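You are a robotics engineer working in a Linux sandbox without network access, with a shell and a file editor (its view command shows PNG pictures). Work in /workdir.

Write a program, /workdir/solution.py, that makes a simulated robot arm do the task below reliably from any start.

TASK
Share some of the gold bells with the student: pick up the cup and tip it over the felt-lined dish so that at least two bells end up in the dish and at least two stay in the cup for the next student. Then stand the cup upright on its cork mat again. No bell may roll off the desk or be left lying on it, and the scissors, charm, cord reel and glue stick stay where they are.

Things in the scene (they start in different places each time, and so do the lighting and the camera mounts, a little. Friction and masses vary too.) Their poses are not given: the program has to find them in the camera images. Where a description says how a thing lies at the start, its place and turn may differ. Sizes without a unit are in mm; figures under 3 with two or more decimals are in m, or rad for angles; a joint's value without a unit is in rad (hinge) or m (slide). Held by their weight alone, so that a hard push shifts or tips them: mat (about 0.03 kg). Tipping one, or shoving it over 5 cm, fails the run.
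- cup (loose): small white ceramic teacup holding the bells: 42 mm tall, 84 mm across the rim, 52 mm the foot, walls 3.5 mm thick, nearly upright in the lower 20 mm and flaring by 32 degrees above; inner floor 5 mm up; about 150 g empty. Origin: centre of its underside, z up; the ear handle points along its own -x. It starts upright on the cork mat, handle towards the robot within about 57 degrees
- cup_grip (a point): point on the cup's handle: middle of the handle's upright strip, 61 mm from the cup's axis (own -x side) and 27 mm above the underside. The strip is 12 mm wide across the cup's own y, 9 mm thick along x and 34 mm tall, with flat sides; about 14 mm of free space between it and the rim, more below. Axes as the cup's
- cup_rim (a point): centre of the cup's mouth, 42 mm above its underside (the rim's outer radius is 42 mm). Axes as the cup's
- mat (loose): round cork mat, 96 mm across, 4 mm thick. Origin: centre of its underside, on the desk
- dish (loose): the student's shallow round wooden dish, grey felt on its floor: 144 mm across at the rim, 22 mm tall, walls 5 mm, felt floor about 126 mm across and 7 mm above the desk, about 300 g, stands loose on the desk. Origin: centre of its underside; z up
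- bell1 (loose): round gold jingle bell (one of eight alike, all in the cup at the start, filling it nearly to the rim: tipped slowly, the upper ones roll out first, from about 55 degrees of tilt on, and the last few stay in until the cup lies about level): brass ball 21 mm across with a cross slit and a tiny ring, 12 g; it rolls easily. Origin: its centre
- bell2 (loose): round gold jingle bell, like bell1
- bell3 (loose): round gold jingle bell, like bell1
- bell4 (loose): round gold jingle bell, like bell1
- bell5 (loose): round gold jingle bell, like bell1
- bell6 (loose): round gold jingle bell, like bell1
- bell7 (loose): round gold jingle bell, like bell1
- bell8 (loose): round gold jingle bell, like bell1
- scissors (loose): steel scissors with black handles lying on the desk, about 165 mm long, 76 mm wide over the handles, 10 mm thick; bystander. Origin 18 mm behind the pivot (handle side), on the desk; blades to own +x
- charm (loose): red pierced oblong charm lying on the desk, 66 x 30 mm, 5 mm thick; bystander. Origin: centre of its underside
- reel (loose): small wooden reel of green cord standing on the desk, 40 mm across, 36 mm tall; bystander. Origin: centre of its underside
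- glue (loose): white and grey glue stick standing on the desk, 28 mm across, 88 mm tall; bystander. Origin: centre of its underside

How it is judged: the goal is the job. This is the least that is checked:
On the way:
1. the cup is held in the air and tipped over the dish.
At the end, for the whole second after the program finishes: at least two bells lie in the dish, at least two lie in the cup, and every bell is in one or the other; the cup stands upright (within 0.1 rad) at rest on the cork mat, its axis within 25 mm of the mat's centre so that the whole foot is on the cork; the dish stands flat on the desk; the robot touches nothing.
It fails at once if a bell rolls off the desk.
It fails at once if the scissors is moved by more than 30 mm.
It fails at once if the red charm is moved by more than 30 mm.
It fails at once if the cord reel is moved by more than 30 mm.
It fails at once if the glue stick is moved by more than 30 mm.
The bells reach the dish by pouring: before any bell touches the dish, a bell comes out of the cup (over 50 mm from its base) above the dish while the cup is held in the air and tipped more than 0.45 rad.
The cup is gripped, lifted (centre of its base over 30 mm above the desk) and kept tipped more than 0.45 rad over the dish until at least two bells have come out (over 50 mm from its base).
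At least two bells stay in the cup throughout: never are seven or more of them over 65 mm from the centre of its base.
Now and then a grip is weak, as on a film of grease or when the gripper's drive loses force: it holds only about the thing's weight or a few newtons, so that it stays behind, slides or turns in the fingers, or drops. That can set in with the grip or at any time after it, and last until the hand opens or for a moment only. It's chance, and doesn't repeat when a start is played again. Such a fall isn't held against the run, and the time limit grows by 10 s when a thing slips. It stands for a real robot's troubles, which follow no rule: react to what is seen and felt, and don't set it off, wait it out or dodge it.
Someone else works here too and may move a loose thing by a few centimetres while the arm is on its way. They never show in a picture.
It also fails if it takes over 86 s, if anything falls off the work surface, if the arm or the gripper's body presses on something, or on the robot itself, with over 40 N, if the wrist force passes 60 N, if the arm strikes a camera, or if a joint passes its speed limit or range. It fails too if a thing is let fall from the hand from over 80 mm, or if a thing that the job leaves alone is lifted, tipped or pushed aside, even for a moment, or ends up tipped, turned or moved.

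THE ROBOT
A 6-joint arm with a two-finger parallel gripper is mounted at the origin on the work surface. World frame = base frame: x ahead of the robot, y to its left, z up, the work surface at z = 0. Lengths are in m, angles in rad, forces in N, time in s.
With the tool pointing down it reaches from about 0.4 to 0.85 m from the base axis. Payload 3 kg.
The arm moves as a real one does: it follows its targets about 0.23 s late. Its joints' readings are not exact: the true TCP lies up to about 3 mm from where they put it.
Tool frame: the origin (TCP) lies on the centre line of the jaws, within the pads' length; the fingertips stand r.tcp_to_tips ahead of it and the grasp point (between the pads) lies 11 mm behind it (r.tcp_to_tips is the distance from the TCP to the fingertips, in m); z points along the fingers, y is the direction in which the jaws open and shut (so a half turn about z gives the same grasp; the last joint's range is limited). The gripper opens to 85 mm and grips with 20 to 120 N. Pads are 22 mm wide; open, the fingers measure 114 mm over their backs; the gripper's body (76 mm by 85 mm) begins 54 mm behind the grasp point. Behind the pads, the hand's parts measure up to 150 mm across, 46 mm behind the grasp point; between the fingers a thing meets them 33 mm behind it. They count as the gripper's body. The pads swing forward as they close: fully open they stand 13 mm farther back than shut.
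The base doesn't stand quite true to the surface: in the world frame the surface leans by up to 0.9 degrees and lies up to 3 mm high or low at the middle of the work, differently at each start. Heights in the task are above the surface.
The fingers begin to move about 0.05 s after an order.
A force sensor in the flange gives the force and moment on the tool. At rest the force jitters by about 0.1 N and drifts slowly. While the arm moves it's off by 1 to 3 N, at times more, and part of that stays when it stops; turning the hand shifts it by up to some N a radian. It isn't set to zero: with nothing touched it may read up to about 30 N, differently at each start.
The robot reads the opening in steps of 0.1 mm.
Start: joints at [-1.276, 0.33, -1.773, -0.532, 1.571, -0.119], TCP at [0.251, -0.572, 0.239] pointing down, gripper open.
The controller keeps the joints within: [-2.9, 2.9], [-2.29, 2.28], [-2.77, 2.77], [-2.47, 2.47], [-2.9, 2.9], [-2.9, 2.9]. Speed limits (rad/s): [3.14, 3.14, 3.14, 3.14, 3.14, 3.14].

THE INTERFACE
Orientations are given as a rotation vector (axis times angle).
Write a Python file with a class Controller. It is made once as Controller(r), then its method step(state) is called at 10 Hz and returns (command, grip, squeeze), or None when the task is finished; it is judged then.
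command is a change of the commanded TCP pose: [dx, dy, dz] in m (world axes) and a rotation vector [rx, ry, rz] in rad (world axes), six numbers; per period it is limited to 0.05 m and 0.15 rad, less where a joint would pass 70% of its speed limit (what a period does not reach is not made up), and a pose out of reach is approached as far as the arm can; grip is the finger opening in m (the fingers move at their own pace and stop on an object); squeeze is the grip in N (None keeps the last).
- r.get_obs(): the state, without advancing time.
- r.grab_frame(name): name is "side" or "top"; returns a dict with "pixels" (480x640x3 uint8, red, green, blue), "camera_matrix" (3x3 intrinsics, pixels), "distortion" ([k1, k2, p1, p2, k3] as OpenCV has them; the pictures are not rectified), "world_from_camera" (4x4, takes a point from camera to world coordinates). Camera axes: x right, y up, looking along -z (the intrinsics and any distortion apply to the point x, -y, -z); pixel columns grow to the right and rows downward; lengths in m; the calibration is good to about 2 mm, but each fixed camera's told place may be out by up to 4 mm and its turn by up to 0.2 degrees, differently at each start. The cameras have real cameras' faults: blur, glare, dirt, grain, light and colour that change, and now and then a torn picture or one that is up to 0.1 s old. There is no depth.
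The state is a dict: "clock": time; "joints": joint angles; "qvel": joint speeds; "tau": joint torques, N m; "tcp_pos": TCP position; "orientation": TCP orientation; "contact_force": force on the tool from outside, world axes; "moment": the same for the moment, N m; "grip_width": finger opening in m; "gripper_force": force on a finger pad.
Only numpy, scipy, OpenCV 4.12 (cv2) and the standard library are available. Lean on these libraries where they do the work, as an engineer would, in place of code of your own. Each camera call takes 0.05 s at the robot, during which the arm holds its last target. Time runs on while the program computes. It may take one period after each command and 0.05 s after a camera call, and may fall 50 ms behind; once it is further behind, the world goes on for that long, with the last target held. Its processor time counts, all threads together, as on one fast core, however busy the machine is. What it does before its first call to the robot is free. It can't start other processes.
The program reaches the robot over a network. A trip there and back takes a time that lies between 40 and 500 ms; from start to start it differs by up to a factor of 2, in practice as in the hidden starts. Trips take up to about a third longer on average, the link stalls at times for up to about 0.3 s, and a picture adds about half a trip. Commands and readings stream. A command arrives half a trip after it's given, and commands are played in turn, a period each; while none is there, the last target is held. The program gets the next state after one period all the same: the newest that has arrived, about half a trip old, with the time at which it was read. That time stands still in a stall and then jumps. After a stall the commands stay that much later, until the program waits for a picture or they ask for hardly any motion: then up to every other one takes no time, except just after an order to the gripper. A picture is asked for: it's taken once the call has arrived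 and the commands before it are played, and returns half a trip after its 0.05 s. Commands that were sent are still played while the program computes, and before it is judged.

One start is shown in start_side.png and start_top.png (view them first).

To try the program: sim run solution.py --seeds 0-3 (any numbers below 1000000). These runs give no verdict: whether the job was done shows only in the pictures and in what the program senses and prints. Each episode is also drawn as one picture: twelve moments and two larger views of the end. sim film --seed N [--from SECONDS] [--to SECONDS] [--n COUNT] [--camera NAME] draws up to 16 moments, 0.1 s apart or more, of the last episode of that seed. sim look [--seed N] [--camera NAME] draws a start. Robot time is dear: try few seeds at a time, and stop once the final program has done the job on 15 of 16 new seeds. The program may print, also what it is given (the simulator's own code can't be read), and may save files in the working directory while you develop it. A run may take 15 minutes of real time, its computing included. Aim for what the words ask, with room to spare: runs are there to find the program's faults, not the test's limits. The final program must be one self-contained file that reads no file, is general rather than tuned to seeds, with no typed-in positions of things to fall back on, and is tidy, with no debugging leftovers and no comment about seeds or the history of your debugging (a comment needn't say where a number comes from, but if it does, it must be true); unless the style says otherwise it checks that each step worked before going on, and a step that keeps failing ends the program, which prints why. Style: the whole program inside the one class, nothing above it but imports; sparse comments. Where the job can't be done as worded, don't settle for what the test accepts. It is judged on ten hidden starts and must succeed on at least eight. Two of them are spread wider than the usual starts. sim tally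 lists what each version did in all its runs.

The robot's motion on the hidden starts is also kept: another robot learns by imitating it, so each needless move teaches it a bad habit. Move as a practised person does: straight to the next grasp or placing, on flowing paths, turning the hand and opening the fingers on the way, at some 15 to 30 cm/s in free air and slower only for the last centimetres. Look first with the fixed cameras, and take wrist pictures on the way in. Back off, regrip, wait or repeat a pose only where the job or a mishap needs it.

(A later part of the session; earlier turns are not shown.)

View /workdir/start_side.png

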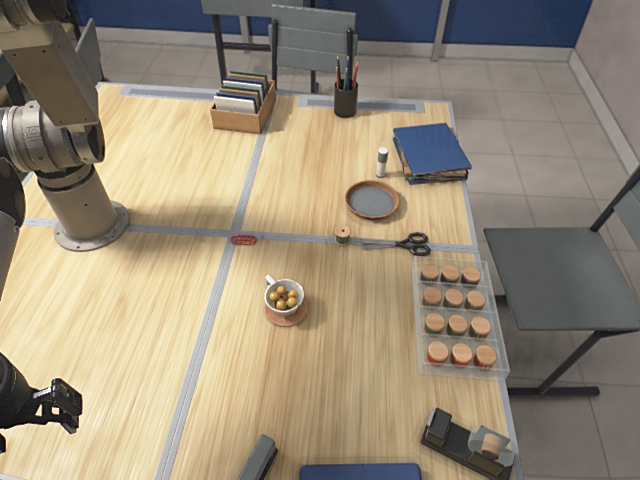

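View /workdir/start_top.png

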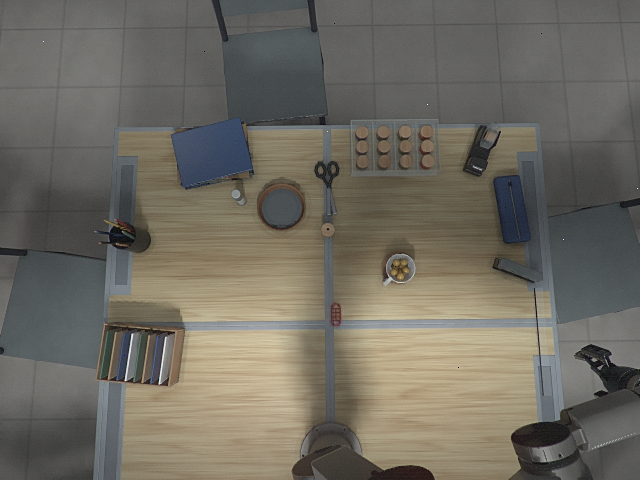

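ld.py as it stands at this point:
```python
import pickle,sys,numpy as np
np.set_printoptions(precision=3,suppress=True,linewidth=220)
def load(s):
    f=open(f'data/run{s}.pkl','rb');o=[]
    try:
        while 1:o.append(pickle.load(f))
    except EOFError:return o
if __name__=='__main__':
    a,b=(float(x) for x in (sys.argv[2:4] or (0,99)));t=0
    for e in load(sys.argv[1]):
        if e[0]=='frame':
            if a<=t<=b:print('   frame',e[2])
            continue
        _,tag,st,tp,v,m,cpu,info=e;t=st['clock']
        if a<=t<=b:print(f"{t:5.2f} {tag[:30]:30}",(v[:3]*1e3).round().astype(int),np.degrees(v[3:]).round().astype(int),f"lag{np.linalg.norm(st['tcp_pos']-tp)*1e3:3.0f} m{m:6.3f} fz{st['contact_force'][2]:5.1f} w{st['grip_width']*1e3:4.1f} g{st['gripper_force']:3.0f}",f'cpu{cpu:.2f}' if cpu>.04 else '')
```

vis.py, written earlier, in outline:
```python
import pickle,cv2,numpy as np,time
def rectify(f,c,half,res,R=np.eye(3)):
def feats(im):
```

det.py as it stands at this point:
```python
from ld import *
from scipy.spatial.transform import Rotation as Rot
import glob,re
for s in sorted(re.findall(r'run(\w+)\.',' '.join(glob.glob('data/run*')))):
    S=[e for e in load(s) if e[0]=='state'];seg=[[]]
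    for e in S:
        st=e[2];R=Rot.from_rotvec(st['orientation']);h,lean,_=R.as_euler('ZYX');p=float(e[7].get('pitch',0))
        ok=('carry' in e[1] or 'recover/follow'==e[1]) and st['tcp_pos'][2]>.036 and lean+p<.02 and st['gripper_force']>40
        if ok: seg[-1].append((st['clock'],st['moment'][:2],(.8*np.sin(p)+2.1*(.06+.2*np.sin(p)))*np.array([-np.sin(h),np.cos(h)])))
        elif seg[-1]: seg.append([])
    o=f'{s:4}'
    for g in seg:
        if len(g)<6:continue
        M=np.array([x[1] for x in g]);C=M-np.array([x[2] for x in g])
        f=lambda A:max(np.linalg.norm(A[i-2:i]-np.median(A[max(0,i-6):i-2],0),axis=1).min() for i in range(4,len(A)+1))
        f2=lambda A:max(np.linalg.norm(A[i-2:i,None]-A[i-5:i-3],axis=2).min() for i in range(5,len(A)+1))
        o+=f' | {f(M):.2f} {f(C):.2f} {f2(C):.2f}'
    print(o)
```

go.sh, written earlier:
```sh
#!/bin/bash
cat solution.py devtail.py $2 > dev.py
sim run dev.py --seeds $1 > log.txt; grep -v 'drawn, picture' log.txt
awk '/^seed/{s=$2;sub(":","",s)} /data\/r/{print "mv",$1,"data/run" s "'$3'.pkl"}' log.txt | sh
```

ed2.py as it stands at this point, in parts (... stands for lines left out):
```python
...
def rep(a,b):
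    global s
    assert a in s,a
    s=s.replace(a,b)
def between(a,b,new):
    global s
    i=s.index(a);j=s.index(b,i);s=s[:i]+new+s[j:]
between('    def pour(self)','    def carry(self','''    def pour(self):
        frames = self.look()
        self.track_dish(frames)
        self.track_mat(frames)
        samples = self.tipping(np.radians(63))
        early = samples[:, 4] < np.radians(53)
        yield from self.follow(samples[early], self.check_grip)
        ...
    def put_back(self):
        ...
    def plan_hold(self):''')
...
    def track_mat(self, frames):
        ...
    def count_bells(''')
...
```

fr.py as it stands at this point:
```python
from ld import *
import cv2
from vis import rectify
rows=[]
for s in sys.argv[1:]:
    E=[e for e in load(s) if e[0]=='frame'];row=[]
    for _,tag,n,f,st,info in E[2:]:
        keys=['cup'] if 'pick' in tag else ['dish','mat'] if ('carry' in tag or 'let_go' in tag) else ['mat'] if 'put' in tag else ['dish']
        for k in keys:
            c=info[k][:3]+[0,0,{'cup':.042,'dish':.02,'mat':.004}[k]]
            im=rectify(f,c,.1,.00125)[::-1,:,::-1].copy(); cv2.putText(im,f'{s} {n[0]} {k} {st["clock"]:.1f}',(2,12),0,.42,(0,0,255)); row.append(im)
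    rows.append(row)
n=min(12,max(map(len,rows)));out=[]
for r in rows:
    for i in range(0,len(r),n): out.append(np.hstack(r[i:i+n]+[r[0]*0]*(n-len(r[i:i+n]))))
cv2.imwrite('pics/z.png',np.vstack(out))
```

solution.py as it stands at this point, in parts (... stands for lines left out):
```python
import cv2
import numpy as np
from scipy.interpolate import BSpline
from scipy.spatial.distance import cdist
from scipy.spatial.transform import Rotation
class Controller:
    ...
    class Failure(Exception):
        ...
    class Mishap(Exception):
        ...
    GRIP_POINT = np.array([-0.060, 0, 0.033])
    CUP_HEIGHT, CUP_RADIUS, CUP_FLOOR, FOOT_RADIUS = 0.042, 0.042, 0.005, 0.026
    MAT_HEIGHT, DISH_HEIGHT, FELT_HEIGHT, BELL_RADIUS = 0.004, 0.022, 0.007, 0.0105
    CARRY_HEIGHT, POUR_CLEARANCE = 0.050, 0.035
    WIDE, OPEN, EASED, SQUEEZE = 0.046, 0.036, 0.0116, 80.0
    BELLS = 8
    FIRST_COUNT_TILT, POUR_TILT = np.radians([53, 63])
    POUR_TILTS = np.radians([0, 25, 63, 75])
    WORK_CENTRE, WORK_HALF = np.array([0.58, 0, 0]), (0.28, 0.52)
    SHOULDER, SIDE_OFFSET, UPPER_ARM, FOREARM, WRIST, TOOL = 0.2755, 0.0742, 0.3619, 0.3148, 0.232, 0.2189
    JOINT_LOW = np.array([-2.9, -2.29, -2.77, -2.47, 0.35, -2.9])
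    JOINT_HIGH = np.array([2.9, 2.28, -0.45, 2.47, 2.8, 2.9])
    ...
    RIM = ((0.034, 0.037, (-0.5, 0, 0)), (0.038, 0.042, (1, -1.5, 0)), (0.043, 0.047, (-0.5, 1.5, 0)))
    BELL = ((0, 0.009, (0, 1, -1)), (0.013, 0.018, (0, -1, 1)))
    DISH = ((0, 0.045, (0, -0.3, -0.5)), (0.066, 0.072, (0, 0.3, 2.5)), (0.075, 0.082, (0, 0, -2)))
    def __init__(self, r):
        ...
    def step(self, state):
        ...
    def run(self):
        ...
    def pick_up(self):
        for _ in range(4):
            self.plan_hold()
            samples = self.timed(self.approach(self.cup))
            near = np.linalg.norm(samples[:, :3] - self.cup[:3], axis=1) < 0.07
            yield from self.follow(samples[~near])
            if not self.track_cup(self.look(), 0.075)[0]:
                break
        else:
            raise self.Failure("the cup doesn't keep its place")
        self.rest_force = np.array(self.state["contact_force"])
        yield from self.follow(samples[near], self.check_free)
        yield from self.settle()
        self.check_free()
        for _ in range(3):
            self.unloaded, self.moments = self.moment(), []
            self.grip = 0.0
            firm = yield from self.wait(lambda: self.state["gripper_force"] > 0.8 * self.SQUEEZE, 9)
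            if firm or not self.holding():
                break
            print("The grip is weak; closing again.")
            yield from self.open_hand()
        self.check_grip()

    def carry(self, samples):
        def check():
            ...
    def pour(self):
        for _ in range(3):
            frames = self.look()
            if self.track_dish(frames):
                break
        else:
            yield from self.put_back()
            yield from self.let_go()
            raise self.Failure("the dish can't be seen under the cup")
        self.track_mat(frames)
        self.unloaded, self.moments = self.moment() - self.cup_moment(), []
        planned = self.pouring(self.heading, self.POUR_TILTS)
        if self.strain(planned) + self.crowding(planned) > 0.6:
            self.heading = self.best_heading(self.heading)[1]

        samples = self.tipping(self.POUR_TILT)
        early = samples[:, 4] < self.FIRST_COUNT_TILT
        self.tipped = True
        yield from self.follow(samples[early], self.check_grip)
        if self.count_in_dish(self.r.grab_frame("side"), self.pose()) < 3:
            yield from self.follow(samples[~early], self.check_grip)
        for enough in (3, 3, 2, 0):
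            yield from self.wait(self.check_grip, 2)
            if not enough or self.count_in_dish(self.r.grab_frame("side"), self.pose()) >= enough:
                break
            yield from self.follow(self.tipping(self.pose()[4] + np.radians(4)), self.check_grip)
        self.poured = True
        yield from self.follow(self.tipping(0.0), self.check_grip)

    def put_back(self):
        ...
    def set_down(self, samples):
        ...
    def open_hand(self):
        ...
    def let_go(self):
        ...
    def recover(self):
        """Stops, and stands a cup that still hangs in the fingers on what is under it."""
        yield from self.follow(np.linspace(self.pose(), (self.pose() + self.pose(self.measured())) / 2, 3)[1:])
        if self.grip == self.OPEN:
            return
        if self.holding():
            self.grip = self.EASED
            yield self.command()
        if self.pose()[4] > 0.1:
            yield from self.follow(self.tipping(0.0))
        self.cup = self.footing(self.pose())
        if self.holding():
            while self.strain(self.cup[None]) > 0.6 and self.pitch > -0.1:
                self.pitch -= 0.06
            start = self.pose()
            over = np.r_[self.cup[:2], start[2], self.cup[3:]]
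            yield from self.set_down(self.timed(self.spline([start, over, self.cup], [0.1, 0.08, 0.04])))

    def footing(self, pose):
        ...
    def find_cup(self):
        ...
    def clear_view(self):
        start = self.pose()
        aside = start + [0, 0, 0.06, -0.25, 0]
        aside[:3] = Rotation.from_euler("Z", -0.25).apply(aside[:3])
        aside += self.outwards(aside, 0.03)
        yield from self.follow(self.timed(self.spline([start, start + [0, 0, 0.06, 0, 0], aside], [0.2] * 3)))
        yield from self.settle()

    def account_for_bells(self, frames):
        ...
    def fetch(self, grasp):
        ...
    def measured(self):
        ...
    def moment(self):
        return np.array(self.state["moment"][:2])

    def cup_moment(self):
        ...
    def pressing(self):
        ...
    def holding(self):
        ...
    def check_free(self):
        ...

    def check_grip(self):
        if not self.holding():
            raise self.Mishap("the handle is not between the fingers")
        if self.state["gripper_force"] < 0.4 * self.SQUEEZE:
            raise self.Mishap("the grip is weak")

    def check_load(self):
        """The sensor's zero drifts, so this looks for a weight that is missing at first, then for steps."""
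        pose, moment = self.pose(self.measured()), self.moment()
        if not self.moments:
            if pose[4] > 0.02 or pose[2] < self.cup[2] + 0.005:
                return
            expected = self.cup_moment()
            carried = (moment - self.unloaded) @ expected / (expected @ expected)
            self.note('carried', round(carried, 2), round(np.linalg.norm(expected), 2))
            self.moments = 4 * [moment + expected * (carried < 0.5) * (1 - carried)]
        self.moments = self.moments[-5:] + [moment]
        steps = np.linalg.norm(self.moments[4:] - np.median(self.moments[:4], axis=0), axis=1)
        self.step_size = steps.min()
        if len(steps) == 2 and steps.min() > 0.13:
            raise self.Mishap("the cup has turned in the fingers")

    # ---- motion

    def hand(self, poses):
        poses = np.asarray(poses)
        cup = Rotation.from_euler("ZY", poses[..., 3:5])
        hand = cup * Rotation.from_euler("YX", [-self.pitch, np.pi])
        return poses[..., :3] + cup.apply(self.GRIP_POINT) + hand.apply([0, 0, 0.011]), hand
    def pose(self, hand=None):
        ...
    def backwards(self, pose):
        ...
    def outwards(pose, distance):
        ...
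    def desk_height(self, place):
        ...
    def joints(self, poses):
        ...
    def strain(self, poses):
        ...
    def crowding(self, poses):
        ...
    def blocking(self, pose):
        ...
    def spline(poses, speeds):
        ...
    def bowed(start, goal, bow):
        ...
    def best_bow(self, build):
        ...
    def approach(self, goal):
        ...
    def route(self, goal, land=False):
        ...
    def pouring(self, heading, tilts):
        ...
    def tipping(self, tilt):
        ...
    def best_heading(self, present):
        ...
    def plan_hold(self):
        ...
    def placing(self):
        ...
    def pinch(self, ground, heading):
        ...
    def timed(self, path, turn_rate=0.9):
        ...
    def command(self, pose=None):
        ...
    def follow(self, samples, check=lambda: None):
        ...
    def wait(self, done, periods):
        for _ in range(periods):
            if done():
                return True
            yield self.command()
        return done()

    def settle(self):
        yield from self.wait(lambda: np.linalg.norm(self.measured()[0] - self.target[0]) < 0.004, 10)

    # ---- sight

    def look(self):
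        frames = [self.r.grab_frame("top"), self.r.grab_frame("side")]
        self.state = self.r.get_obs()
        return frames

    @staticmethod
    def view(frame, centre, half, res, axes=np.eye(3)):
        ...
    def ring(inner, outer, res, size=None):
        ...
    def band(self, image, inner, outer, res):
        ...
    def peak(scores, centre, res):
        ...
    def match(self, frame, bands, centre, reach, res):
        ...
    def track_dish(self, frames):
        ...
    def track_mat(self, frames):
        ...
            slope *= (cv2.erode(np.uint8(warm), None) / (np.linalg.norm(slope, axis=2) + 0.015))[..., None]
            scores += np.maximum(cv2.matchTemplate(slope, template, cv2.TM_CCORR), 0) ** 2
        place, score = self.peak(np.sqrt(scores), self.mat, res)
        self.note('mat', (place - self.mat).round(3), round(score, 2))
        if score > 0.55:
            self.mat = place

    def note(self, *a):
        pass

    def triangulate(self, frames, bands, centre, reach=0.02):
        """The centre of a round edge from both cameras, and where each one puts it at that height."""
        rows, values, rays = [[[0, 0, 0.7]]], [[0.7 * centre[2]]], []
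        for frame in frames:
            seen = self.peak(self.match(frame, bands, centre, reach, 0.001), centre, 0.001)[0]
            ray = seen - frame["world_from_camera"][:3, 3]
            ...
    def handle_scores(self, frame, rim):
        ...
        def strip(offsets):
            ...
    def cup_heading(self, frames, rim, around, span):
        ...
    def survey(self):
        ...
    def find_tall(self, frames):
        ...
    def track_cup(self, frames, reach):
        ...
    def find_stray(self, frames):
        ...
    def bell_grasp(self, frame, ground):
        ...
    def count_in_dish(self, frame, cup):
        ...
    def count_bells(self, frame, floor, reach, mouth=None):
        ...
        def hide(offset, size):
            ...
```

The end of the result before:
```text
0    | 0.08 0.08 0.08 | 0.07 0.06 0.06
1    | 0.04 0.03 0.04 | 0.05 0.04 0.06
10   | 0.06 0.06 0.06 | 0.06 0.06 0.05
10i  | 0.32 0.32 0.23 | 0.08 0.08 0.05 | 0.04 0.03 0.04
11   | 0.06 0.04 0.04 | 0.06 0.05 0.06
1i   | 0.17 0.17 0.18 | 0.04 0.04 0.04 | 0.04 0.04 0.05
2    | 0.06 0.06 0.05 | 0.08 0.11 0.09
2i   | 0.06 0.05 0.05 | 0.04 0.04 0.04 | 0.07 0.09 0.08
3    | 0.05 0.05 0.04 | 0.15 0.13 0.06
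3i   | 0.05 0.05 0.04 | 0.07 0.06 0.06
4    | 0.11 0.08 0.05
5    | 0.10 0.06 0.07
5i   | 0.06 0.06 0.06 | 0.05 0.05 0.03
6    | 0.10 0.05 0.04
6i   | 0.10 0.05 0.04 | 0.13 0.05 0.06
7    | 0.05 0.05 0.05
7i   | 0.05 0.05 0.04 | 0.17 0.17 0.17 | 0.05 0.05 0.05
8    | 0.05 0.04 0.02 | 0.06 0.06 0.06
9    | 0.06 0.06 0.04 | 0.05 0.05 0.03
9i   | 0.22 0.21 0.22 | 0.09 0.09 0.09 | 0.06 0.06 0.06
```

```bash
cd /workdir; cat > ed5.py <<'E'
import re
exec(open('ed2.py').read().split("between('    def pour")[0])
between('    def check_load','    # ---- motion','''    def watch_load(self, unloaded, doubt):
        self.unloaded, self.doubt, self.moments = unloaded, doubt, {}

    def check_load(self):
        """The sensor's zero drifts, so this looks for a weight that is missing at first, then for steps."""
        pose = self.pose(self.measured())
        if pose[4] > 0.02 or pose[2] < self.cup[2] + 0.005:
            return
        self.moments[self.state["clock"]] = self.moment() - self.cup_moment()
        moments = np.array(list(self.moments.values()))
        if len(moments) == 2:
            expected = np.linalg.norm(self.cup_moment())
            missing = (self.unloaded - moments) @ self.cup_moment() / expected
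            if missing.min() > max(0.5 * expected, self.doubt):
                raise self.Mishap("the hand doesn't carry the cup's weight")
        if len(moments) >= 5 and cdist(moments[-5:-3], moments[-2:]).min() > 0.13:
            raise self.Mishap("the cup has turned in the fingers")

''')
rep('''        return np.array(self.state["moment"][:2])
''','''        """The level part of the moment at the wrist, less that of the hand's own weight."""
        fingers = self.measured()[1].apply([0, 0, 1.0])
        return (self.state["moment"] - self.HAND_MOMENT * np.cross(fingers, [0, 0, -1]))[:2]
''')
rep("    BELLS = 8\n","    HAND_MOMENT, BELLS = 0.8, 8\n")
rep('''            self.unloaded, self.moments = self.moment(), []
            self.grip = 0.0
            firm = yield from self.wait(lambda: self.state["gripper_force"] > 0.8 * self.SQUEEZE, 9)
''','''            self.watch_load(self.moment(), 0.07)
            self.grip = 0.0
            yield from self.wait(lambda: self.state["grip_width"] < 0.014, 12)
            firm = yield from self.wait(lambda: self.state["gripper_force"] > 0.7 * self.SQUEEZE, 4)
''')
rep("        self.unloaded, self.moments = self.moment() - self.cup_moment(), []\n","        self.watch_load(self.moment() - self.cup_moment(), 0.13)\n")
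rep('''        yield from self.settle()
        self.check_free()
''','''        if not (yield from self.settle()):
            raise self.Mishap("the hand did not get to the handle")
        self.check_free()
''')
between('    def settle','    # ---- sight','''    def settle(self):
        arrived = yield from self.wait(lambda: np.linalg.norm(self.measured()[0] - self.target[0]) < 0.004, 14)
        if not arrived:
            self.target = self.measured()
        return arrived

''')
rep('''        self.cup = self.footing(self.pose())
''','''        if not self.tipped and np.linalg.norm((self.pose()[:3] - self.dish)[:2]) < 0.15:
            self.track_dish(self.look())
        self.cup = self.footing(self.pose())
''')
rep('''    def note(self, *a):
        pass

''','')
s=re.sub(r'\n +self\.note\(.*','',s)
open('solution.py','w').write(s)
E
python3 ed5.py; cat solution.py; awk 'length>120' solution.py
```

```text
import cv2
import numpy as np
from scipy.interpolate import BSpline
from scipy.spatial.distance import cdist
from scipy.spatial.transform import Rotation


class Controller:
    """Takes the cup by its handle, pours the upper bells into the dish and stands the cup back.

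    Motion is planned in cup poses [x, y, z, heading, tilt]; the hand's pose follows from the hold.
    """

    class Failure(Exception):
        pass

    class Mishap(Exception):
        pass

    GRIP_POINT = np.array([-0.060, 0, 0.033])
    CUP_HEIGHT, CUP_RADIUS, CUP_FLOOR, FOOT_RADIUS = 0.042, 0.042, 0.005, 0.026
    MAT_HEIGHT, DISH_HEIGHT, FELT_HEIGHT, BELL_RADIUS = 0.004, 0.022, 0.007, 0.0105
    CARRY_HEIGHT, POUR_CLEARANCE = 0.050, 0.035
    WIDE, OPEN, EASED, SQUEEZE = 0.046, 0.036, 0.0116, 80.0
    HAND_MOMENT, BELLS = 0.8, 8
    FIRST_COUNT_TILT, POUR_TILT = np.radians([53, 63])
    POUR_TILTS = np.radians([0, 25, 63, 75])
    WORK_CENTRE, WORK_HALF = np.array([0.58, 0, 0]), (0.28, 0.52)

    SHOULDER, SIDE_OFFSET, UPPER_ARM, FOREARM, WRIST, TOOL = 0.2755, 0.0742, 0.3619, 0.3148, 0.232, 0.2189
    JOINT_LOW = np.array([-2.9, -2.29, -2.77, -2.47, 0.35, -2.9])
    JOINT_HIGH = np.array([2.9, 2.28, -0.45, 2.47, 2.8, 2.9])

    # Round templates: (inner radius, outer radius, weights of brightness, yellowness and redness).
    RIM = ((0.034, 0.037, (-0.5, 0, 0)), (0.038, 0.042, (1, -1.5, 0)), (0.043, 0.047, (-0.5, 1.5, 0)))
    BELL = ((0, 0.009, (0, 1, -1)), (0.013, 0.018, (0, -1, 1)))
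    DISH = ((0, 0.045, (0, -0.3, -0.5)), (0.066, 0.072, (0, 0.3, 2.5)), (0.075, 0.082, (0, 0, -2)))

    def __init__(self, r):
        cv2.setNumThreads(1)
        self.r = r
        self.job = self.run()
        self.state = None
        self.target = None
        self.grip = self.OPEN
        self.pitch = 0.0
        self.tipped = self.poured = False

    def step(self, state):
        self.state = state
        if self.target is None:
            self.target = self.measured()
        try:
            return next(self.job, None)
        except self.Failure as why:
            print("Stopped:", why)
            return None

    # ---- the job

    def run(self):
        self.survey()
        for _ in range(5):
            try:
                yield from self.pick_up()
                if not self.poured:
                    yield from self.carry(self.timed(self.route(self.pouring(self.heading, [0.0])[0])))
                    yield from self.pour()
                yield from self.put_back()
            except self.Mishap as why:
                print("Letting go to grip anew:", why)
                yield from self.recover()
            yield from self.let_go()
            frames = yield from self.find_cup()
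            self.track_mat(frames)
            if self.tipped and not self.poured:
                self.poured = max(self.count_in_dish(frame, self.cup) for frame in frames) >= 2
            if self.poured and np.linalg.norm((self.cup[:3] - self.mat)[:2]) < 0.018:
                break
        else:
            raise self.Failure("the cup keeps slipping from the grip")
        yield from self.account_for_bells(frames)

    def pick_up(self):
        for _ in range(4):
            self.plan_hold()
            samples = self.timed(self.approach(self.cup))
            near = np.linalg.norm(samples[:, :3] - self.cup[:3], axis=1) < 0.07
            yield from self.follow(samples[~near])
            if not self.track_cup(self.look(), 0.075)[0]:
                break
        else:
            raise self.Failure("the cup doesn't keep its place")
        self.rest_force = np.array(self.state["contact_force"])
        yield from self.follow(samples[near], self.check_free)
        if not (yield from self.settle()):
            raise self.Mishap("the hand did not get to the handle")
        self.check_free()
        for _ in range(3):
            self.watch_load(self.moment(), 0.07)
            self.grip = 0.0
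            yield from self.wait(lambda: self.state["grip_width"] < 0.014, 12)
            firm = yield from self.wait(lambda: self.state["gripper_force"] > 0.7 * self.SQUEEZE, 4)
            if firm or not self.holding():
                break
            print("The grip is weak; closing again.")
            yield from self.open_hand()
        self.check_grip()

    def carry(self, samples):
        def check():
            self.check_grip()
            self.check_load()
        yield from self.follow(samples, check)

    def pour(self):
        for _ in range(3):
            frames = self.look()
            if self.track_dish(frames):
                break
        else:
            yield from self.put_back()
            yield from self.let_go()
            raise self.Failure("the dish can't be seen under the cup")
        self.track_mat(frames)
        self.watch_load(self.moment() - self.cup_moment(), 0.13)
        planned = self.pouring(self.heading, self.POUR_TILTS)
        if self.strain(planned) + self.crowding(planned) > 0.6:
            self.heading = self.best_heading(self.heading)[1]

        samples = self.tipping(self.POUR_TILT)
        early = samples[:, 4] < self.FIRST_COUNT_TILT
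        self.tipped = True
        yield from self.follow(samples[early], self.check_grip)
        if self.count_in_dish(self.r.grab_frame("side"), self.pose()) < 3:
            yield from self.follow(samples[~early], self.check_grip)
        for enough in (3, 3, 2, 0):
            yield from self.wait(self.check_grip, 2)
            if not enough or self.count_in_dish(self.r.grab_frame("side"), self.pose()) >= enough:
                break
            yield from self.follow(self.tipping(self.pose()[4] + np.radians(4)), self.check_grip)
        self.poured = True
        yield from self.follow(self.tipping(0.0), self.check_grip)

    def put_back(self):
        goal = self.placing()
        samples = self.timed(self.route(goal, land=True))
        near = np.linalg.norm(samples[:, :3] - goal[:3], axis=1) < 0.03
        yield from self.carry(samples[~near])
        yield from self.set_down(samples[near])

    def set_down(self, samples):
        """Lowers the cup. An early touch eases the grip, so that a leaning cup levels itself."""
        self.cup, self.rest_force = samples[-1].copy(), np.array(self.state["contact_force"])
        for pose in [*samples, *8 * [samples[-1]]]:
            yield self.command(pose)
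            now = self.pose(self.measured())
            gap, force = np.linalg.norm(now[:3] - self.cup[:3]), self.pressing()
            if force > 25 or (force > 6 and gap < 0.007):
                yield self.command(now)
                break
            if gap < 0.004:
                break
            if force > 6:
                self.grip = self.EASED

    def open_hand(self):
        self.grip = self.OPEN
        yield from self.wait(lambda: self.state["grip_width"] > 0.025, 10)

    def let_go(self):
        yield from self.open_hand()
        start = self.pose()
        back = self.backwards(start)
        ways = [self.spline([start, start + 0.04 * back, start + 0.08 * back + self.outwards(start, shift)],
                            [0.1, 0.15, 0.2]) for shift in (0, 0.03)]
        yield from self.follow(self.timed(min(ways, key=self.strain)))

    def recover(self):
        """Stops, and stands a cup that still hangs in the fingers on what is under it."""
        yield from self.follow(np.linspace(self.pose(), (self.pose() + self.pose(self.measured())) / 2, 3)[1:])
        if self.grip == self.OPEN:
            return
        if self.holding():
            self.grip = self.EASED
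            yield self.command()
        if self.pose()[4] > 0.1:
            yield from self.follow(self.tipping(0.0))
        if not self.tipped and np.linalg.norm((self.pose()[:3] - self.dish)[:2]) < 0.15:
            self.track_dish(self.look())
        self.cup = self.footing(self.pose())
        if self.holding():
            while self.strain(self.cup[None]) > 0.6 and self.pitch > -0.1:
                self.pitch -= 0.06
            start = self.pose()
            over = np.r_[self.cup[:2], start[2], self.cup[3:]]
            yield from self.set_down(self.timed(self.spline([start, over, self.cup], [0.1, 0.08, 0.04])))

    def footing(self, pose):
        """The nearest pose in which the cup can stand level: on the mat, in the empty dish, or on the desk."""
        place = np.r_[pose[:2], self.desk_height(pose), pose[3], 0]
        from_mat, from_dish = (np.r_[pose[:2] - centre[:2], 1e-9] for centre in (self.mat, self.dish))
        to_mat, to_dish = np.linalg.norm(from_mat), np.linalg.norm(from_dish)
        if to_mat < 0.078:
            place[:3] = self.mat + from_mat * min(1, 0.012 / to_mat) + [0, 0, self.MAT_HEIGHT]
        elif to_dish < 0.085 and not self.tipped:
            place[:3] = self.dish + [0.02 * np.cos(pose[3]), 0.02 * np.sin(pose[3]), self.FELT_HEIGHT]
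        elif to_dish < 0.112:
            place[:3] = self.dish + from_dish * 0.112 / to_dish
        return place

    def find_cup(self):
        for _ in range(3):
            frames = self.look()
            if self.track_cup(frames, 0.11)[1]:
                return frames
            yield from self.clear_view()
        raise self.Failure("the cup can't be seen standing upright")

    def clear_view(self):
        start = self.pose()
        aside = start + [0, 0, 0.06, -0.25, 0]
        aside[:3] = Rotation.from_euler("Z", -0.25).apply(aside[:3])
        aside += self.outwards(aside, 0.03)
        yield from self.follow(self.timed(self.spline([start, start + [0, 0, 0.06, 0, 0], aside], [0.2] * 3)))
        yield from self.settle()

    def account_for_bells(self, frames):
        looked_again = False
        for _ in range(7):
            shared = max(self.count_in_dish(frame, self.cup) for frame in frames)
            kept = max(self.count_bells(frame, self.cup[:3] + [0, 0, self.CUP_FLOOR], 0.022) for frame in frames)
            stray = self.find_stray(frames)
            if stray is not None:
                print("Fetching a bell from the desk.")
                yield from self.fetch(self.bell_grasp(frames[0], stray))
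            elif shared + max(kept, 3) < self.BELLS and not looked_again:
                looked_again = True
                yield from self.clear_view()
            else:
                break
            frames = self.look()
        else:
            raise self.Failure("a bell is still lying on the desk")
        if shared < 2 or kept < 2:
            raise self.Failure(f"only {shared} bells are seen in the dish and {kept} in the cup")
        print(f"The cup is back on its mat; {shared} bells are seen in the dish and {kept} in the cup.")

    def fetch(self, grasp):
        self.grip = self.WIDE
        samples = self.timed(self.approach(grasp))
        near = np.linalg.norm(samples[:, :3] - grasp[:3], axis=1) < 0.05
        yield from self.follow(samples[~near])
        self.rest_force = np.array(self.state["contact_force"])
        for pose in [*samples[near], *3 * [grasp]]:
            yield self.command(pose)
            if self.pressing() > 7:
                yield self.command(self.pose(self.measured()) + [0, 0, 0.002, 0, 0])
                break
        self.grip = 0.0
        yield from self.wait(lambda: self.state["gripper_force"] > 0.4 * self.SQUEEZE, 9)
        if abs(self.state["grip_width"] - 2 * self.BELL_RADIUS) < 0.005:
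            over_felt = self.pinch(self.dish + [0, 0, self.FELT_HEIGHT + 0.018], np.arctan2(self.dish[1], self.dish[0]))
            yield from self.follow(self.timed(self.route(over_felt, land=True)))
            yield from self.settle()
        yield from self.let_go()
        yield from self.clear_view()

    # ---- touch

    def measured(self):
        return np.array(self.state["tcp_pos"]), Rotation.from_rotvec(self.state["orientation"])

    def moment(self):
        """The level part of the moment at the wrist, less that of the hand's own weight."""
        fingers = self.measured()[1].apply([0, 0, 1.0])
        return (self.state["moment"] - self.HAND_MOMENT * np.cross(fingers, [0, 0, -1]))[:2]

    def cup_moment(self):
        """What the weight of the upright cup adds to the moment at the wrist."""
        heading = self.pose(self.measured())[3]
        weight = 1.8 if self.poured else 2.4
        return weight * (0.06 + 0.2 * np.sin(self.pitch)) * np.array([-np.sin(heading), np.cos(heading)])

    def pressing(self):
        return np.linalg.norm(self.state["contact_force"] - self.rest_force)

    def holding(self):
        return 0.007 < self.state["grip_width"] < 0.014

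    def check_free(self):
        if self.pressing() > 9:
            raise self.Mishap("the fingers ran into something")

    def check_grip(self):
        if not self.holding():
            raise self.Mishap("the handle is not between the fingers")
        if self.state["gripper_force"] < 0.4 * self.SQUEEZE:
            raise self.Mishap("the grip is weak")

    def watch_load(self, unloaded, doubt):
        self.unloaded, self.doubt, self.moments = unloaded, doubt, {}

    def check_load(self):
        """The sensor's zero drifts, so this looks for a weight that is missing at first, then for steps."""
        pose = self.pose(self.measured())
        if pose[4] > 0.02 or pose[2] < self.cup[2] + 0.005:
            return
        self.moments[self.state["clock"]] = self.moment() - self.cup_moment()
        moments = np.array(list(self.moments.values()))
        if len(moments) == 2:
            expected = np.linalg.norm(self.cup_moment())
            missing = (self.unloaded - moments) @ self.cup_moment() / expected
            if missing.min() > max(0.5 * expected, self.doubt):
                raise self.Mishap("the hand doesn't carry the cup's weight")
        if len(moments) >= 5 and cdist(moments[-5:-3], moments[-2:]).min() > 0.13:
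            raise self.Mishap("the cup has turned in the fingers")

    # ---- motion

    def hand(self, poses):
        poses = np.asarray(poses)
        cup = Rotation.from_euler("ZY", poses[..., 3:5])
        hand = cup * Rotation.from_euler("YX", [-self.pitch, np.pi])
        return poses[..., :3] + cup.apply(self.GRIP_POINT) + hand.apply([0, 0, 0.011]), hand

    def pose(self, hand=None):
        position, rotation = hand or self.target
        heading, lean, _ = rotation.as_euler("ZYX")
        pose = np.array([0, 0, 0, heading, lean + self.pitch])
        pose[:3] = position - self.hand(pose)[0]
        return pose

    def backwards(self, pose):
        return np.r_[self.hand(pose)[1].apply([0, 0, -1.0]), 0, 0]

    @staticmethod
    def outwards(pose, distance):
        return np.r_[distance * pose[:2] / np.linalg.norm(pose[:2]), 0, 0, 0]

    def desk_height(self, place):
        known = np.array([self.mat, self.dish])
        return np.average(known[:, 2], weights=1 / (np.linalg.norm(known[:, :2] - place[:2], axis=1) + 0.01))

    def joints(self, poses):
        position, rotation = self.hand(poses)
        x, y, z = (position - rotation.apply([0, 0, self.TOOL])).T
< truncated lines 348-454 >
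....cup + 0.08 * self.backwards(self.cup), self.placing()])
            cost = 3 * self.strain(ends) - self.pitch
            if not options or cost < min(options)[0]:
                effort, heading = (0, None) if self.poured else self.best_heading(self.cup[3])
                options.append((cost + effort, self.pitch, heading))
        _, self.pitch, self.heading = min(options)

    def placing(self):
        """The cup in the middle of its mat, with the handle where it was at the start."""
        return np.r_[self.mat + [0, 0, self.MAT_HEIGHT - 0.001], self.first_heading, 0]

    def pinch(self, ground, heading):
        """The pose that puts the upright hand's fingertips just above a spot."""
        grasp_point = ground + [0, 0, 0.011 + self.r.tcp_to_tips + 0.004]
        return np.r_[grasp_point - Rotation.from_euler("Z", heading).apply(self.GRIP_POINT), heading, 0]

    def timed(self, path, turn_rate=0.9):
        """One pose per period along a path whose last column is its speed."""
        poses = path[:, :5]
        if self.strain(poses) >= 1:
            raise self.Failure("the way leads out of the arm's reach")
        position, rotation = self.hand(poses)
        moved = np.maximum(*(np.linalg.norm(np.diff(p, axis=0), axis=1) for p in (position, poses[:, :3])))
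        turned = (rotation[1:] * rotation[:-1].inv()).magnitude() / np.broadcast_to(turn_rate, len(path))[1:]
        swung = np.abs(np.diff(self.joints(poses), axis=0)).max(axis=1) / 1.7
        times = np.r_[0, np.cumsum(np.max([moved / path[1:, 5], turned, swung], axis=0) + 1e-9)]
        periods = int(np.ceil(times[-1] / 0.1))
        progress = np.cumsum(np.convolve(np.ones(periods), np.ones(4)))
        return np.column_stack([np.interp(progress / progress[-1] * times[-1], times, c) for c in poses.T])

    def command(self, pose=None):
        position, rotation = self.target if pose is None else self.hand(pose)
        change = np.r_[position - self.target[0], (rotation * self.target[1].inv()).as_rotvec()]
        self.target = position, rotation
        return change, self.grip, self.SQUEEZE

    def follow(self, samples, check=lambda: None):
        for pose in samples:
            yield self.command(pose)
            check()

    def wait(self, done, periods):
        for _ in range(periods):
            if done():
                return True
            yield self.command()
        return done()

    def settle(self):
        arrived = yield from self.wait(lambda: np.linalg.norm(self.measured()[0] - self.target[0]) < 0.004, 14)
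        if not arrived:
            self.target = self.measured()
        return arrived

    # ---- sight

    def look(self):
        frames = [self.r.grab_frame("top"), self.r.grab_frame("side")]
        self.state = self.r.get_obs()
        return frames

    @staticmethod
    def view(frame, centre, half, res, axes=np.eye(3)):
        """Brightness, yellowness and redness of a plane through centre, as seen square on."""
        nx, ny = np.round(np.broadcast_to(half, 2) / res).astype(int)
        camera = np.linalg.inv(frame["world_from_camera"])[:3] * [[1], [-1], [-1]]
        corner = centre - res * (nx * axes[:, 0] + ny * axes[:, 1])
        plane = np.c_[camera[:, :3] @ axes[:, :2] * res, camera @ np.r_[corner, 1]]
        maps = cv2.initUndistortRectifyMap(frame["camera_matrix"], frame["distortion"], np.linalg.inv(plane),
                                           np.eye(3), (2 * nx + 1, 2 * ny + 1), cv2.CV_32FC1)
        pixels = cv2.remap(frame["pixels"], *maps, cv2.INTER_LINEAR, borderMode=cv2.BORDER_REPLICATE)
        mix = np.array([[1 / 3, 1 / 3, 1 / 3], [0.5, 0.5, -1], [1, -1, 0]])
        return cv2.transform(np.log(pixels.astype(np.float32) + 10), mix)

    @staticmethod
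    def ring(inner, outer, res, size=None):
        n = round((size or outer + res) / res)
        radius = np.hypot(*np.mgrid[-n:n + 1, -n:n + 1])
        cover = np.clip(outer / res - radius + 0.5, 0, 1) - (inner > 0) * np.clip(inner / res - radius + 0.5, 0, 1)
        return (cover / cover.sum()).astype(np.float32)

    def band(self, image, inner, outer, res):
        return cv2.filter2D(image, -1, self.ring(inner, outer, res))

    @staticmethod
    def peak(scores, centre, res):
        _, best, _, place = cv2.minMaxLoc(scores)
        return centre + np.r_[(np.array(place) - np.array(scores.shape[::-1]) // 2) * res, 0], best

    def match(self, frame, bands, centre, reach, res):
        size = res * np.ceil(bands[-1][1] / res + 1)
        template = sum(self.ring(a, b, res, size)[..., None] * np.float32(weights) for a, b, weights in bands)
        image = self.view(frame, centre, size + reach, res)
        image -= np.median(image[::4, ::4], axis=(0, 1))
        yellowest = 0.6 if bands is self.BELL else 0.05
        image = np.clip(image, np.float32([-0.7, -0.6, -0.3]), np.float32([0.7, yellowest, 0.3]))
        return cv2.matchTemplate(image, template, cv2.TM_CCORR)

    def track_dish(self, frames):
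        scores = sum(self.match(frame, self.DISH, self.dish + [0, 0, self.DISH_HEIGHT], 0.09, 0.002)
                     for frame in frames)
        place, score = self.peak(scores, self.dish, 0.002)
        if score > 0.25:
            self.dish = place
        return score > 0.25

    def track_mat(self, frames):
        """Scores the share of the mat's outline that shows as an edge from wood to cork."""
        res, n, scores = 0.002, 26, 0
        inward = -np.dstack(np.mgrid[-n:n + 1, -n:n + 1][::-1]) * res / 0.048
        template = np.float32(self.ring(0.046, 0.050, res, n * res)[..., None] * inward)
        for frame in frames:
            image = self.view(frame, self.mat + [0, 0, self.MAT_HEIGHT], n * res + 0.06, res)
            bright, yellow, red = cv2.split(cv2.GaussianBlur(image, (0, 0), 1))
            warm = (yellow > np.percentile(yellow, 70) - 0.15) & (bright > np.percentile(bright, 70) - 0.9)
            slope = np.dstack(np.gradient(3 * red - 0.4 * bright)[::-1])
            slope *= (cv2.erode(np.uint8(warm), None) / (np.linalg.norm(slope, axis=2) + 0.015))[..., None]
            scores += np.maximum(cv2.matchTemplate(slope, template, cv2.TM_CCORR), 0) ** 2
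        place, score = self.peak(np.sqrt(scores), self.mat, res)
        if score > 0.55:
            self.mat = place

    def triangulate(self, frames, bands, centre, reach=0.02):
        """The centre of a round edge from both cameras, and where each one puts it at that height."""
        rows, values, rays = [[[0, 0, 0.7]]], [[0.7 * centre[2]]], []
        for frame in frames:
            seen = self.peak(self.match(frame, bands, centre, reach, 0.001), centre, 0.001)[0]
            ray = seen - frame["world_from_camera"][:3, 3]
            rows.append(np.eye(3) - np.outer(ray, ray) / (ray @ ray))
            values.append(rows[-1] @ seen)
            rays.append((seen, ray))
        point = np.linalg.lstsq(np.vstack(rows), np.concatenate(values), rcond=None)[0]
        return point, [seen + ray * (point[2] - seen[2]) / ray[2] - point for seen, ray in rays]

    def handle_scores(self, frame, rim):
        """How well a white bar fits outside the rim, for each whole degree of the cup's heading."""
        white = self.view(frame, rim, 0.07, 0.001) @ np.float32([0.5, -1, -1])
        polar = cv2.warpPolar(white, (70, 360), (70, 70), 70, cv2.INTER_LINEAR)
        degrees = np.arange(360)

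        def strip(offsets):
            return np.mean([np.interp(degrees + 180 + np.degrees(np.arcsin(y / r)), degrees, polar[:, r], period=360)
                            for r in range(47, 65, 3) for y in offsets], axis=0)

        return 2 * strip((-4.5, -1.5, 1.5, 4.5)) - strip((-11, -8.5)) - strip((8.5, 11))

    def cup_heading(self, frames, rim, around, span):
        scores = sum(weight * self.handle_scores(frame, rim + bias)
                     for frame, bias, weight in zip(frames, self.bias, (1, 0.5)))
        degrees = np.arange(-span, span + 1) + round(np.degrees(around))
        return np.radians(degrees[scores[degrees % 360].argmax()])

    def survey(self):
        res = 0.004
        for _ in range(3):
            frames = self.look()
            cups, dishes = 0, 0
            rim = self.WORK_CENTRE + [0, 0, self.MAT_HEIGHT + self.CUP_HEIGHT]
            edge = self.WORK_CENTRE + [0, 0, self.DISH_HEIGHT]
            for frame, weight in zip(frames, (1, 0.5)):
                yellow = self.view(frame, rim, self.WORK_HALF, res)[..., 1]
                china = self.band(yellow, 0.034, 0.041, res)
                cups += weight * np.minimum(self.band(yellow, 0.008, 0.027, res) - china,
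                                            2 * (self.band(yellow, 0.046, 0.056, res) - china))
                _, yellow, red = cv2.split(self.view(frame, edge, self.WORK_HALF, res))
                warm = yellow + 2 * red
                dishes += weight * np.minimum(
                    self.band(warm, 0.063, 0.072, res) - self.band(warm, 0, 0.055, res),
                    4 * (self.band(red, 0.063, 0.072, res) - self.band(red, 0.078, 0.088, res)))
            (rim, cup_score), (edge, dish_score) = self.peak(cups, rim, res), self.peak(dishes, edge, res)
            if cup_score > 0.2 and dish_score > 0.25:
                break
        else:
            raise self.Failure("the cup and the dish can't both be seen")
        rim, self.bias = self.triangulate(frames, self.RIM, rim)
        heading = self.cup_heading(frames, rim, np.arctan2(rim[1], rim[0]), 100)
        self.cup = np.r_[rim - [0, 0, self.CUP_HEIGHT], heading, 0]
        self.mat = self.cup[:3] - [0, 0, self.MAT_HEIGHT]
        self.dish = self.triangulate(frames, self.DISH, edge)[0] - [0, 0, self.DISH_HEIGHT]
        self.first_heading = heading
        self.side_camera = frames[1]["world_from_camera"][:3, 3]
        self.tall = self.find_tall(frames)

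    def find_tall(self, frames):
        """Spots where both cameras see something other than desk at several heights."""
        res, odd = 0.005, []
        scale, shift = np.float32([40, 128, 128]), np.float32([0, 64, 64])
        for frame, weight in zip(frames, (0, 0.5)):
            views = np.array([self.view(frame, self.WORK_CENTRE + [0, 0, z], self.WORK_HALF, res)
                              for z in (0.03, 0.05, 0.07)])
            desk = (cv2.medianBlur(np.uint8(np.clip(views[1] * scale + shift, 0, 255)), 41) - shift) / scale
            odd.append(np.min(weight * np.abs(views - desk)[..., 0] - (views - desk)[..., 1], axis=0))
        lines = np.maximum(*(cv2.morphologyEx(odd[0], cv2.MORPH_OPEN, np.ones(k)) for k in ((1, 13), (13, 1))))
        tall = cv2.blur(np.minimum(0.5 * (odd[0] - np.maximum(lines, 0)), odd[1]), (2, 2)) > 0.04
        spots = self.WORK_CENTRE[:2] + (np.argwhere(tall.T) - np.array(tall.T.shape) // 2) * res
        return spots[(cdist(spots, [self.cup[:2], self.dish[:2]]) > 0.08).all(axis=1)]

    def track_cup(self, frames, reach):
        """Looks for the standing cup near its last place: (has it moved, was it seen)."""
        rim = self.cup[:3] + [0, 0, self.CUP_HEIGHT]
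        scores = sum(np.maximum(self.match(frame, self.RIM, rim + bias, reach, 0.0015), 0) ** 2
                     for frame, bias in zip(frames, self.bias))
        found, score = self.peak(np.sqrt(scores), rim, 0.0015)
        if score < 0.25:
            return False, False
        heading = self.cup_heading(frames, found, self.cup[3], 45)
        if np.linalg.norm(found - rim) < 0.004 and abs(heading - self.cup[3]) < 0.12:
            return False, True
        self.cup = np.r_[found - [0, 0, self.CUP_HEIGHT], heading, 0]
        return True, True

    def find_stray(self, frames):
        """The desk under a small gold spot that both cameras see outside cup and dish, or None."""
        res, centre = 0.003, self.WORK_CENTRE + [0, 0, self.desk_height(self.WORK_CENTRE) + self.BELL_RADIUS]
        spots = []
        for frame in frames:
            bright, yellow, red = cv2.split(self.view(frame, centre, (0.36, 0.6), res))
            gold = cv2.blur(yellow - red, (3, 3))
            broad = cv2.morphologyEx(gold, cv2.MORPH_OPEN, cv2.getStructuringElement(cv2.MORPH_ELLIPSE, (17, 17)))
            spot = (gold - np.maximum(broad, np.median(gold))) * (bright > np.median(bright) - 0.7)
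            spots.append(cv2.erode(spot, None))
        scores = np.minimum(spots[0], cv2.dilate(spots[1], np.ones((7, 5))))
        for thing, radius in ((self.cup, 0.055), (self.dish, 0.075)):
            pixel = (thing[:2] - centre[:2]) / res + np.array(scores.shape[::-1]) // 2
            cv2.circle(scores, np.round(pixel).astype(int).tolist(), round(radius / res), 0, -1)
        place, score = self.peak(scores, centre, res)
        if score < 0.09:
            return None
        return self.triangulate(frames, self.BELL, place, 0.008)[0] * [1, 1, 0] + [0, 0, self.desk_height(place)]

    def bell_grasp(self, frame, ground):
        """A pinch whose fingers come down on the barest desk."""
        self.pitch, options = 0.0, []
        desk = np.median(self.view(frame, ground, 0.1, 0.005), axis=(0, 1))
        for turn in np.radians([0, 30, -30, 60, -60, 90]):
            pose = self.pinch(ground, np.arctan2(ground[1], ground[0]) + turn)
            axes = Rotation.from_euler("Z", pose[3]).as_matrix()
            odd = np.abs(self.view(frame, ground, (0.016, 0.044), 0.002, axes) - desk).sum(axis=2)
            options.append((odd[:14].mean() + odd[-14:].mean() + 0.03 * abs(turn), pose))
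        return min(options, key=lambda option: option[0])[1]

    def count_in_dish(self, frame, cup):
        mouth = cup[:3] + Rotation.from_euler("ZY", cup[3:]).apply([0, 0, 0.8 * self.CUP_HEIGHT])
        return self.count_bells(frame, self.dish + [0, 0, self.FELT_HEIGHT], 0.06, mouth)

    def count_bells(self, frame, floor, reach, mouth=None):
        """Bells on a round floor, leaving out what is seen of a cup with its mouth in the way."""
        res, centre = 0.002, floor + [0, 0, self.BELL_RADIUS]
        bright, yellow, red = cv2.split(self.view(frame, centre, 0.07, res))
        offsets = np.dstack([*np.meshgrid(*2 * [np.arange(-35, 36) * res]), np.zeros((71, 71))])
        radius = np.linalg.norm(offsets, axis=2)
        gold = yellow - 1.5 * red
        gold = np.minimum(gold - np.percentile(gold[radius < 0.05], 30), 0.6)
        gold *= bright > np.percentile(bright[radius < reach], 80) - 0.7
        scores = self.band(gold, 0, 0.008, res) * (radius < reach)
        sight = frame["world_from_camera"][:3, 3] - centre
        sight /= np.linalg.norm(sight)

        def hide(offset, size):
            scores[np.linalg.norm(np.cross(offsets - offset, sight), axis=2) < size] = 0

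        if mouth is not None:
            hide(mouth - centre, 0.036)
        count = 0
        while scores.max() > 0.18:
            hide(offsets.reshape(-1, 3)[scores.argmax()], 0.016)
            count += 1
        return count
```

```bash
cd /workdir; cat > ed6.py <<'E'
exec(open('ed2.py').read().split("between('    def pour")[0])
rep('''            if self.tipped and not self.poured:
''','''            if self.tipped:
                self.track_dish(frames)
''')
rep('raise self.Failure("the cup keeps slipping from the grip")','raise self.Failure("five grips did not get the bells shared and the cup back on its mat")')
between('    def track_cup','        heading = self.cup_heading(frames, found','''    def find_rim(self, frames, reach):
        rim = self.cup[:3] + [0, 0, self.CUP_HEIGHT]
        scores = sum(np.maximum(self.match(frame, self.RIM, rim + bias, reach, 0.0015), 0) ** 2
                     for frame, bias in zip(frames, self.bias))
        return self.peak(np.sqrt(scores), rim, 0.0015)

    def track_cup(self, frames, reach):
        """Looks for the standing cup near its last place: (has it moved, was it seen)."""
        rim = self.cup[:3] + [0, 0, self.CUP_HEIGHT]
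        found, score = self.find_rim(frames, reach)
        if score < self.faintest_rim:
            return False, False
''')
rep("        self.first_heading = heading\n","        self.first_heading = heading\n        self.faintest_rim = min(0.25, 0.45 * self.find_rim(frames, 0.003)[1])\n")
rep('''    Motion is planned in cup poses [x, y, z, heading, tilt]; the hand's pose follows from the hold.
''','''    Motion is planned in cup poses [x, y, z, heading, tilt]; the hand holds the handle leaning back by self.pitch.
''')
rep('''    class Failure(Exception):
        pass''','''    class Failure(Exception):
        """Ends the program."""''')
rep('''    class Mishap(Exception):
        pass''','''    class Mishap(Exception):
        """Calls for a new grip."""''')
open('solution.py','w').write(s)
s=open('fr.py').read()
E
python3 ed6.py; cat > fin.py <<'E'
from ld import *
import cv2
from vis import rectify
rows=[]
for s in sys.argv[1:]:
    L=load(s);E=[e for e in L if e[0]=='frame'][-2:];info=L[-1][-1];row=[]
    for k in('dish','mat'):
        for e in E:
            im=rectify(e[3],info[k]+[0,0,.01],.09,.001)[::-1,:,::-1].copy();cv2.putText(im,s,(2,12),0,.45,(0,0,255));row.append(im)
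    rows.append(np.hstack(row))
cv2.imwrite('pics/z.png',np.vstack([np.hstack(rows[i:i+2]) for i in range(0,len(rows),2)]))
E
./go.sh 100-107; python3 fin.py $(seq 100 107); python3 det.py | grep '^10[0-9]'
```

View /workdir/pics/z.png

```text
seed 100: ran (19.58 s, 0.14 s of it while the program computed)
  peaks (forces smoothed over 0.04 s; joint_speed as a share of its limit): {'wrist_N': 5.62, 'joint_speed': 0.32}
  printed:
    data/r9663_24538.pkl
    The cup is back on its mat; 5 bells are seen in the dish and 3 in the cup.
    {'cup': [0.533, 0.164, 0.003, 0.401, 0.0], 'dish': [0.663, -0.207, -0.001], 'mat': [0.533, 0.164, -0.0], 'pitch': 0.262, 'heading': 0.785}
seed 101: ran (17.3 s, 0.12 s of it while the program computed)
  peaks (forces smoothed over 0.04 s; joint_speed as a share of its limit): {'wrist_N': 4.51, 'joint_speed': 0.54}
  printed:
    data/r9658_24538.pkl
    The cup is back on its mat; 5 bells are seen in the dish and 3 in the cup.
    {'cup': [0.584, -0.082, 0.001, 0.157, 0.0], 'dish': [0.543, 0.162, -0.005], 'mat': [0.584, -0.082, -0.002], 'pitch': 0.384, 'heading': -0.262}
seed 102: ran (1.97 s)
  peaks (forces smoothed over 0.04 s; joint_speed as a share of its limit): {'wrist_N': 0.02, 'joint_speed': 0.0}
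  printed:
    data/r9660_24538.pkl
    Stopped: the cup and the dish can't both be seen
    {'pitch': 0.0}
seed 103: ran (17.59 s, 0.16 s of it while the program computed)
  peaks (forces smoothed over 0.04 s; joint_speed as a share of its limit): {'wrist_N': 5.09, 'joint_speed': 0.45}; upsets: ['dish was moved 18 mm at 5.9 s']
  printed:
    data/r9662_24538.pkl
    The cup is back on its mat; 5 bells are seen in the dish and 3 in the cup.
    {'cup': [0.501, -0.17, 0.002, -0.436, 0.0], 'dish': [0.556, 0.183, -0.002], 'mat': [0.501, -0.17, -0.001], 'pitch': 0.14, 'heading': -0.524}
seed 104: ran (17.37 s, 0.14 s of it while the program computed)
  peaks (forces smoothed over 0.04 s; joint_speed as a share of its limit): {'wrist_N': 5.29, 'joint_speed': 0.48}
  printed:
    data/r10426_24546.pkl
    The cup is back on its mat; 5 bells are seen in the dish and 3 in the cup.
    {'cup': [0.519, 0.181, 0.003, 0.733, 0.0], 'dish': [0.614, -0.034, -0.002], 'mat': [0.519, 0.181, 0.0], 'pitch': 0.384, 'heading': 0.524}
seed 105: ran (17.61 s, 0.07 s of it while the program computed)
  peaks (forces smoothed over 0.04 s; joint_speed as a share of its limit): {'wrist_N': 2.87, 'joint_speed': 0.38}; upsets: ['dish was moved 29 mm at 2.3 s']
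  printed:
    data/r11850_24562.pkl
    The cup is back on its mat; 5 bells are seen in the dish and 2 in the cup.
    {'cup': [0.615, 0.13, 0.001, -0.995, 0.0], 'dish': [0.498, -0.117, -0.003], 'mat': [0.611, 0.124, -0.002], 'pitch': 0.384, 'heading': -1.309}
seed 106: ran (18.38 s, 0.15 s of it while the program computed)
  peaks (forces smoothed over 0.04 s; joint_speed as a share of its limit): {'wrist_N': 4.48, 'joint_speed': 0.42}
  printed:
    data/r12092_24566.pkl
    The cup is back on its mat; 5 bells are seen in the dish and 3 in the cup.
    {'cup': [0.626, -0.076, 0.001, -0.593, 0.0], 'dish': [0.55, 0.221, -0.003], 'mat': [0.626, -0.076, -0.002], 'pitch': 0.384, 'heading': -0.524}
seed 107: ran (19.07 s, 0.07 s of it while the program computed)
  peaks (forces smoothed over 0.04 s; joint_speed as a share of its limit): {'wrist_N': 5.38, 'joint_speed': 0.44}
  printed:
    data/r12231_24570.pkl
    The cup is back on its mat; 5 bells are seen in the dish and 2 in the cup.
    {'cup': [0.483, 0.274, 0.004, -0.506, 0.0], 'dish': [0.478, -0.183, 0.0], 'mat': [0.483, 0.272, 0.001], 'pitch': 0.384, 'heading': -1.309}
8 run
100  | 0.04 0.03 0.03 | 0.08 0.05 0.06
101  | 0.09 0.04 0.04 | 0.09 0.06 0.05
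102 
103  | 0.06 0.07 0.07 | 0.05 0.05 0.07
104  | 0.04 0.04 0.04 | 0.03 0.03 0.05
105  | 0.02 0.06 0.06 | 0.03 0.06 0.06
106  | 0.07 0.07 0.06 | 0.04 0.04 0.05
107  | 0.10 0.05 0.05 | 0.10 0.03 0.03
Traceback (most recent call last):
  File "/workdir/fin.py", line 9, in <module>
    im=rectify(e[3],info[k]+[0,0,.01],.09,.001)[::-1,:,::-1].copy();cv2.putText(im,s,(2,12),0,.45,(0,0,255));row.append(im)
                    ~~~~^^^
KeyError: 'dish'
```

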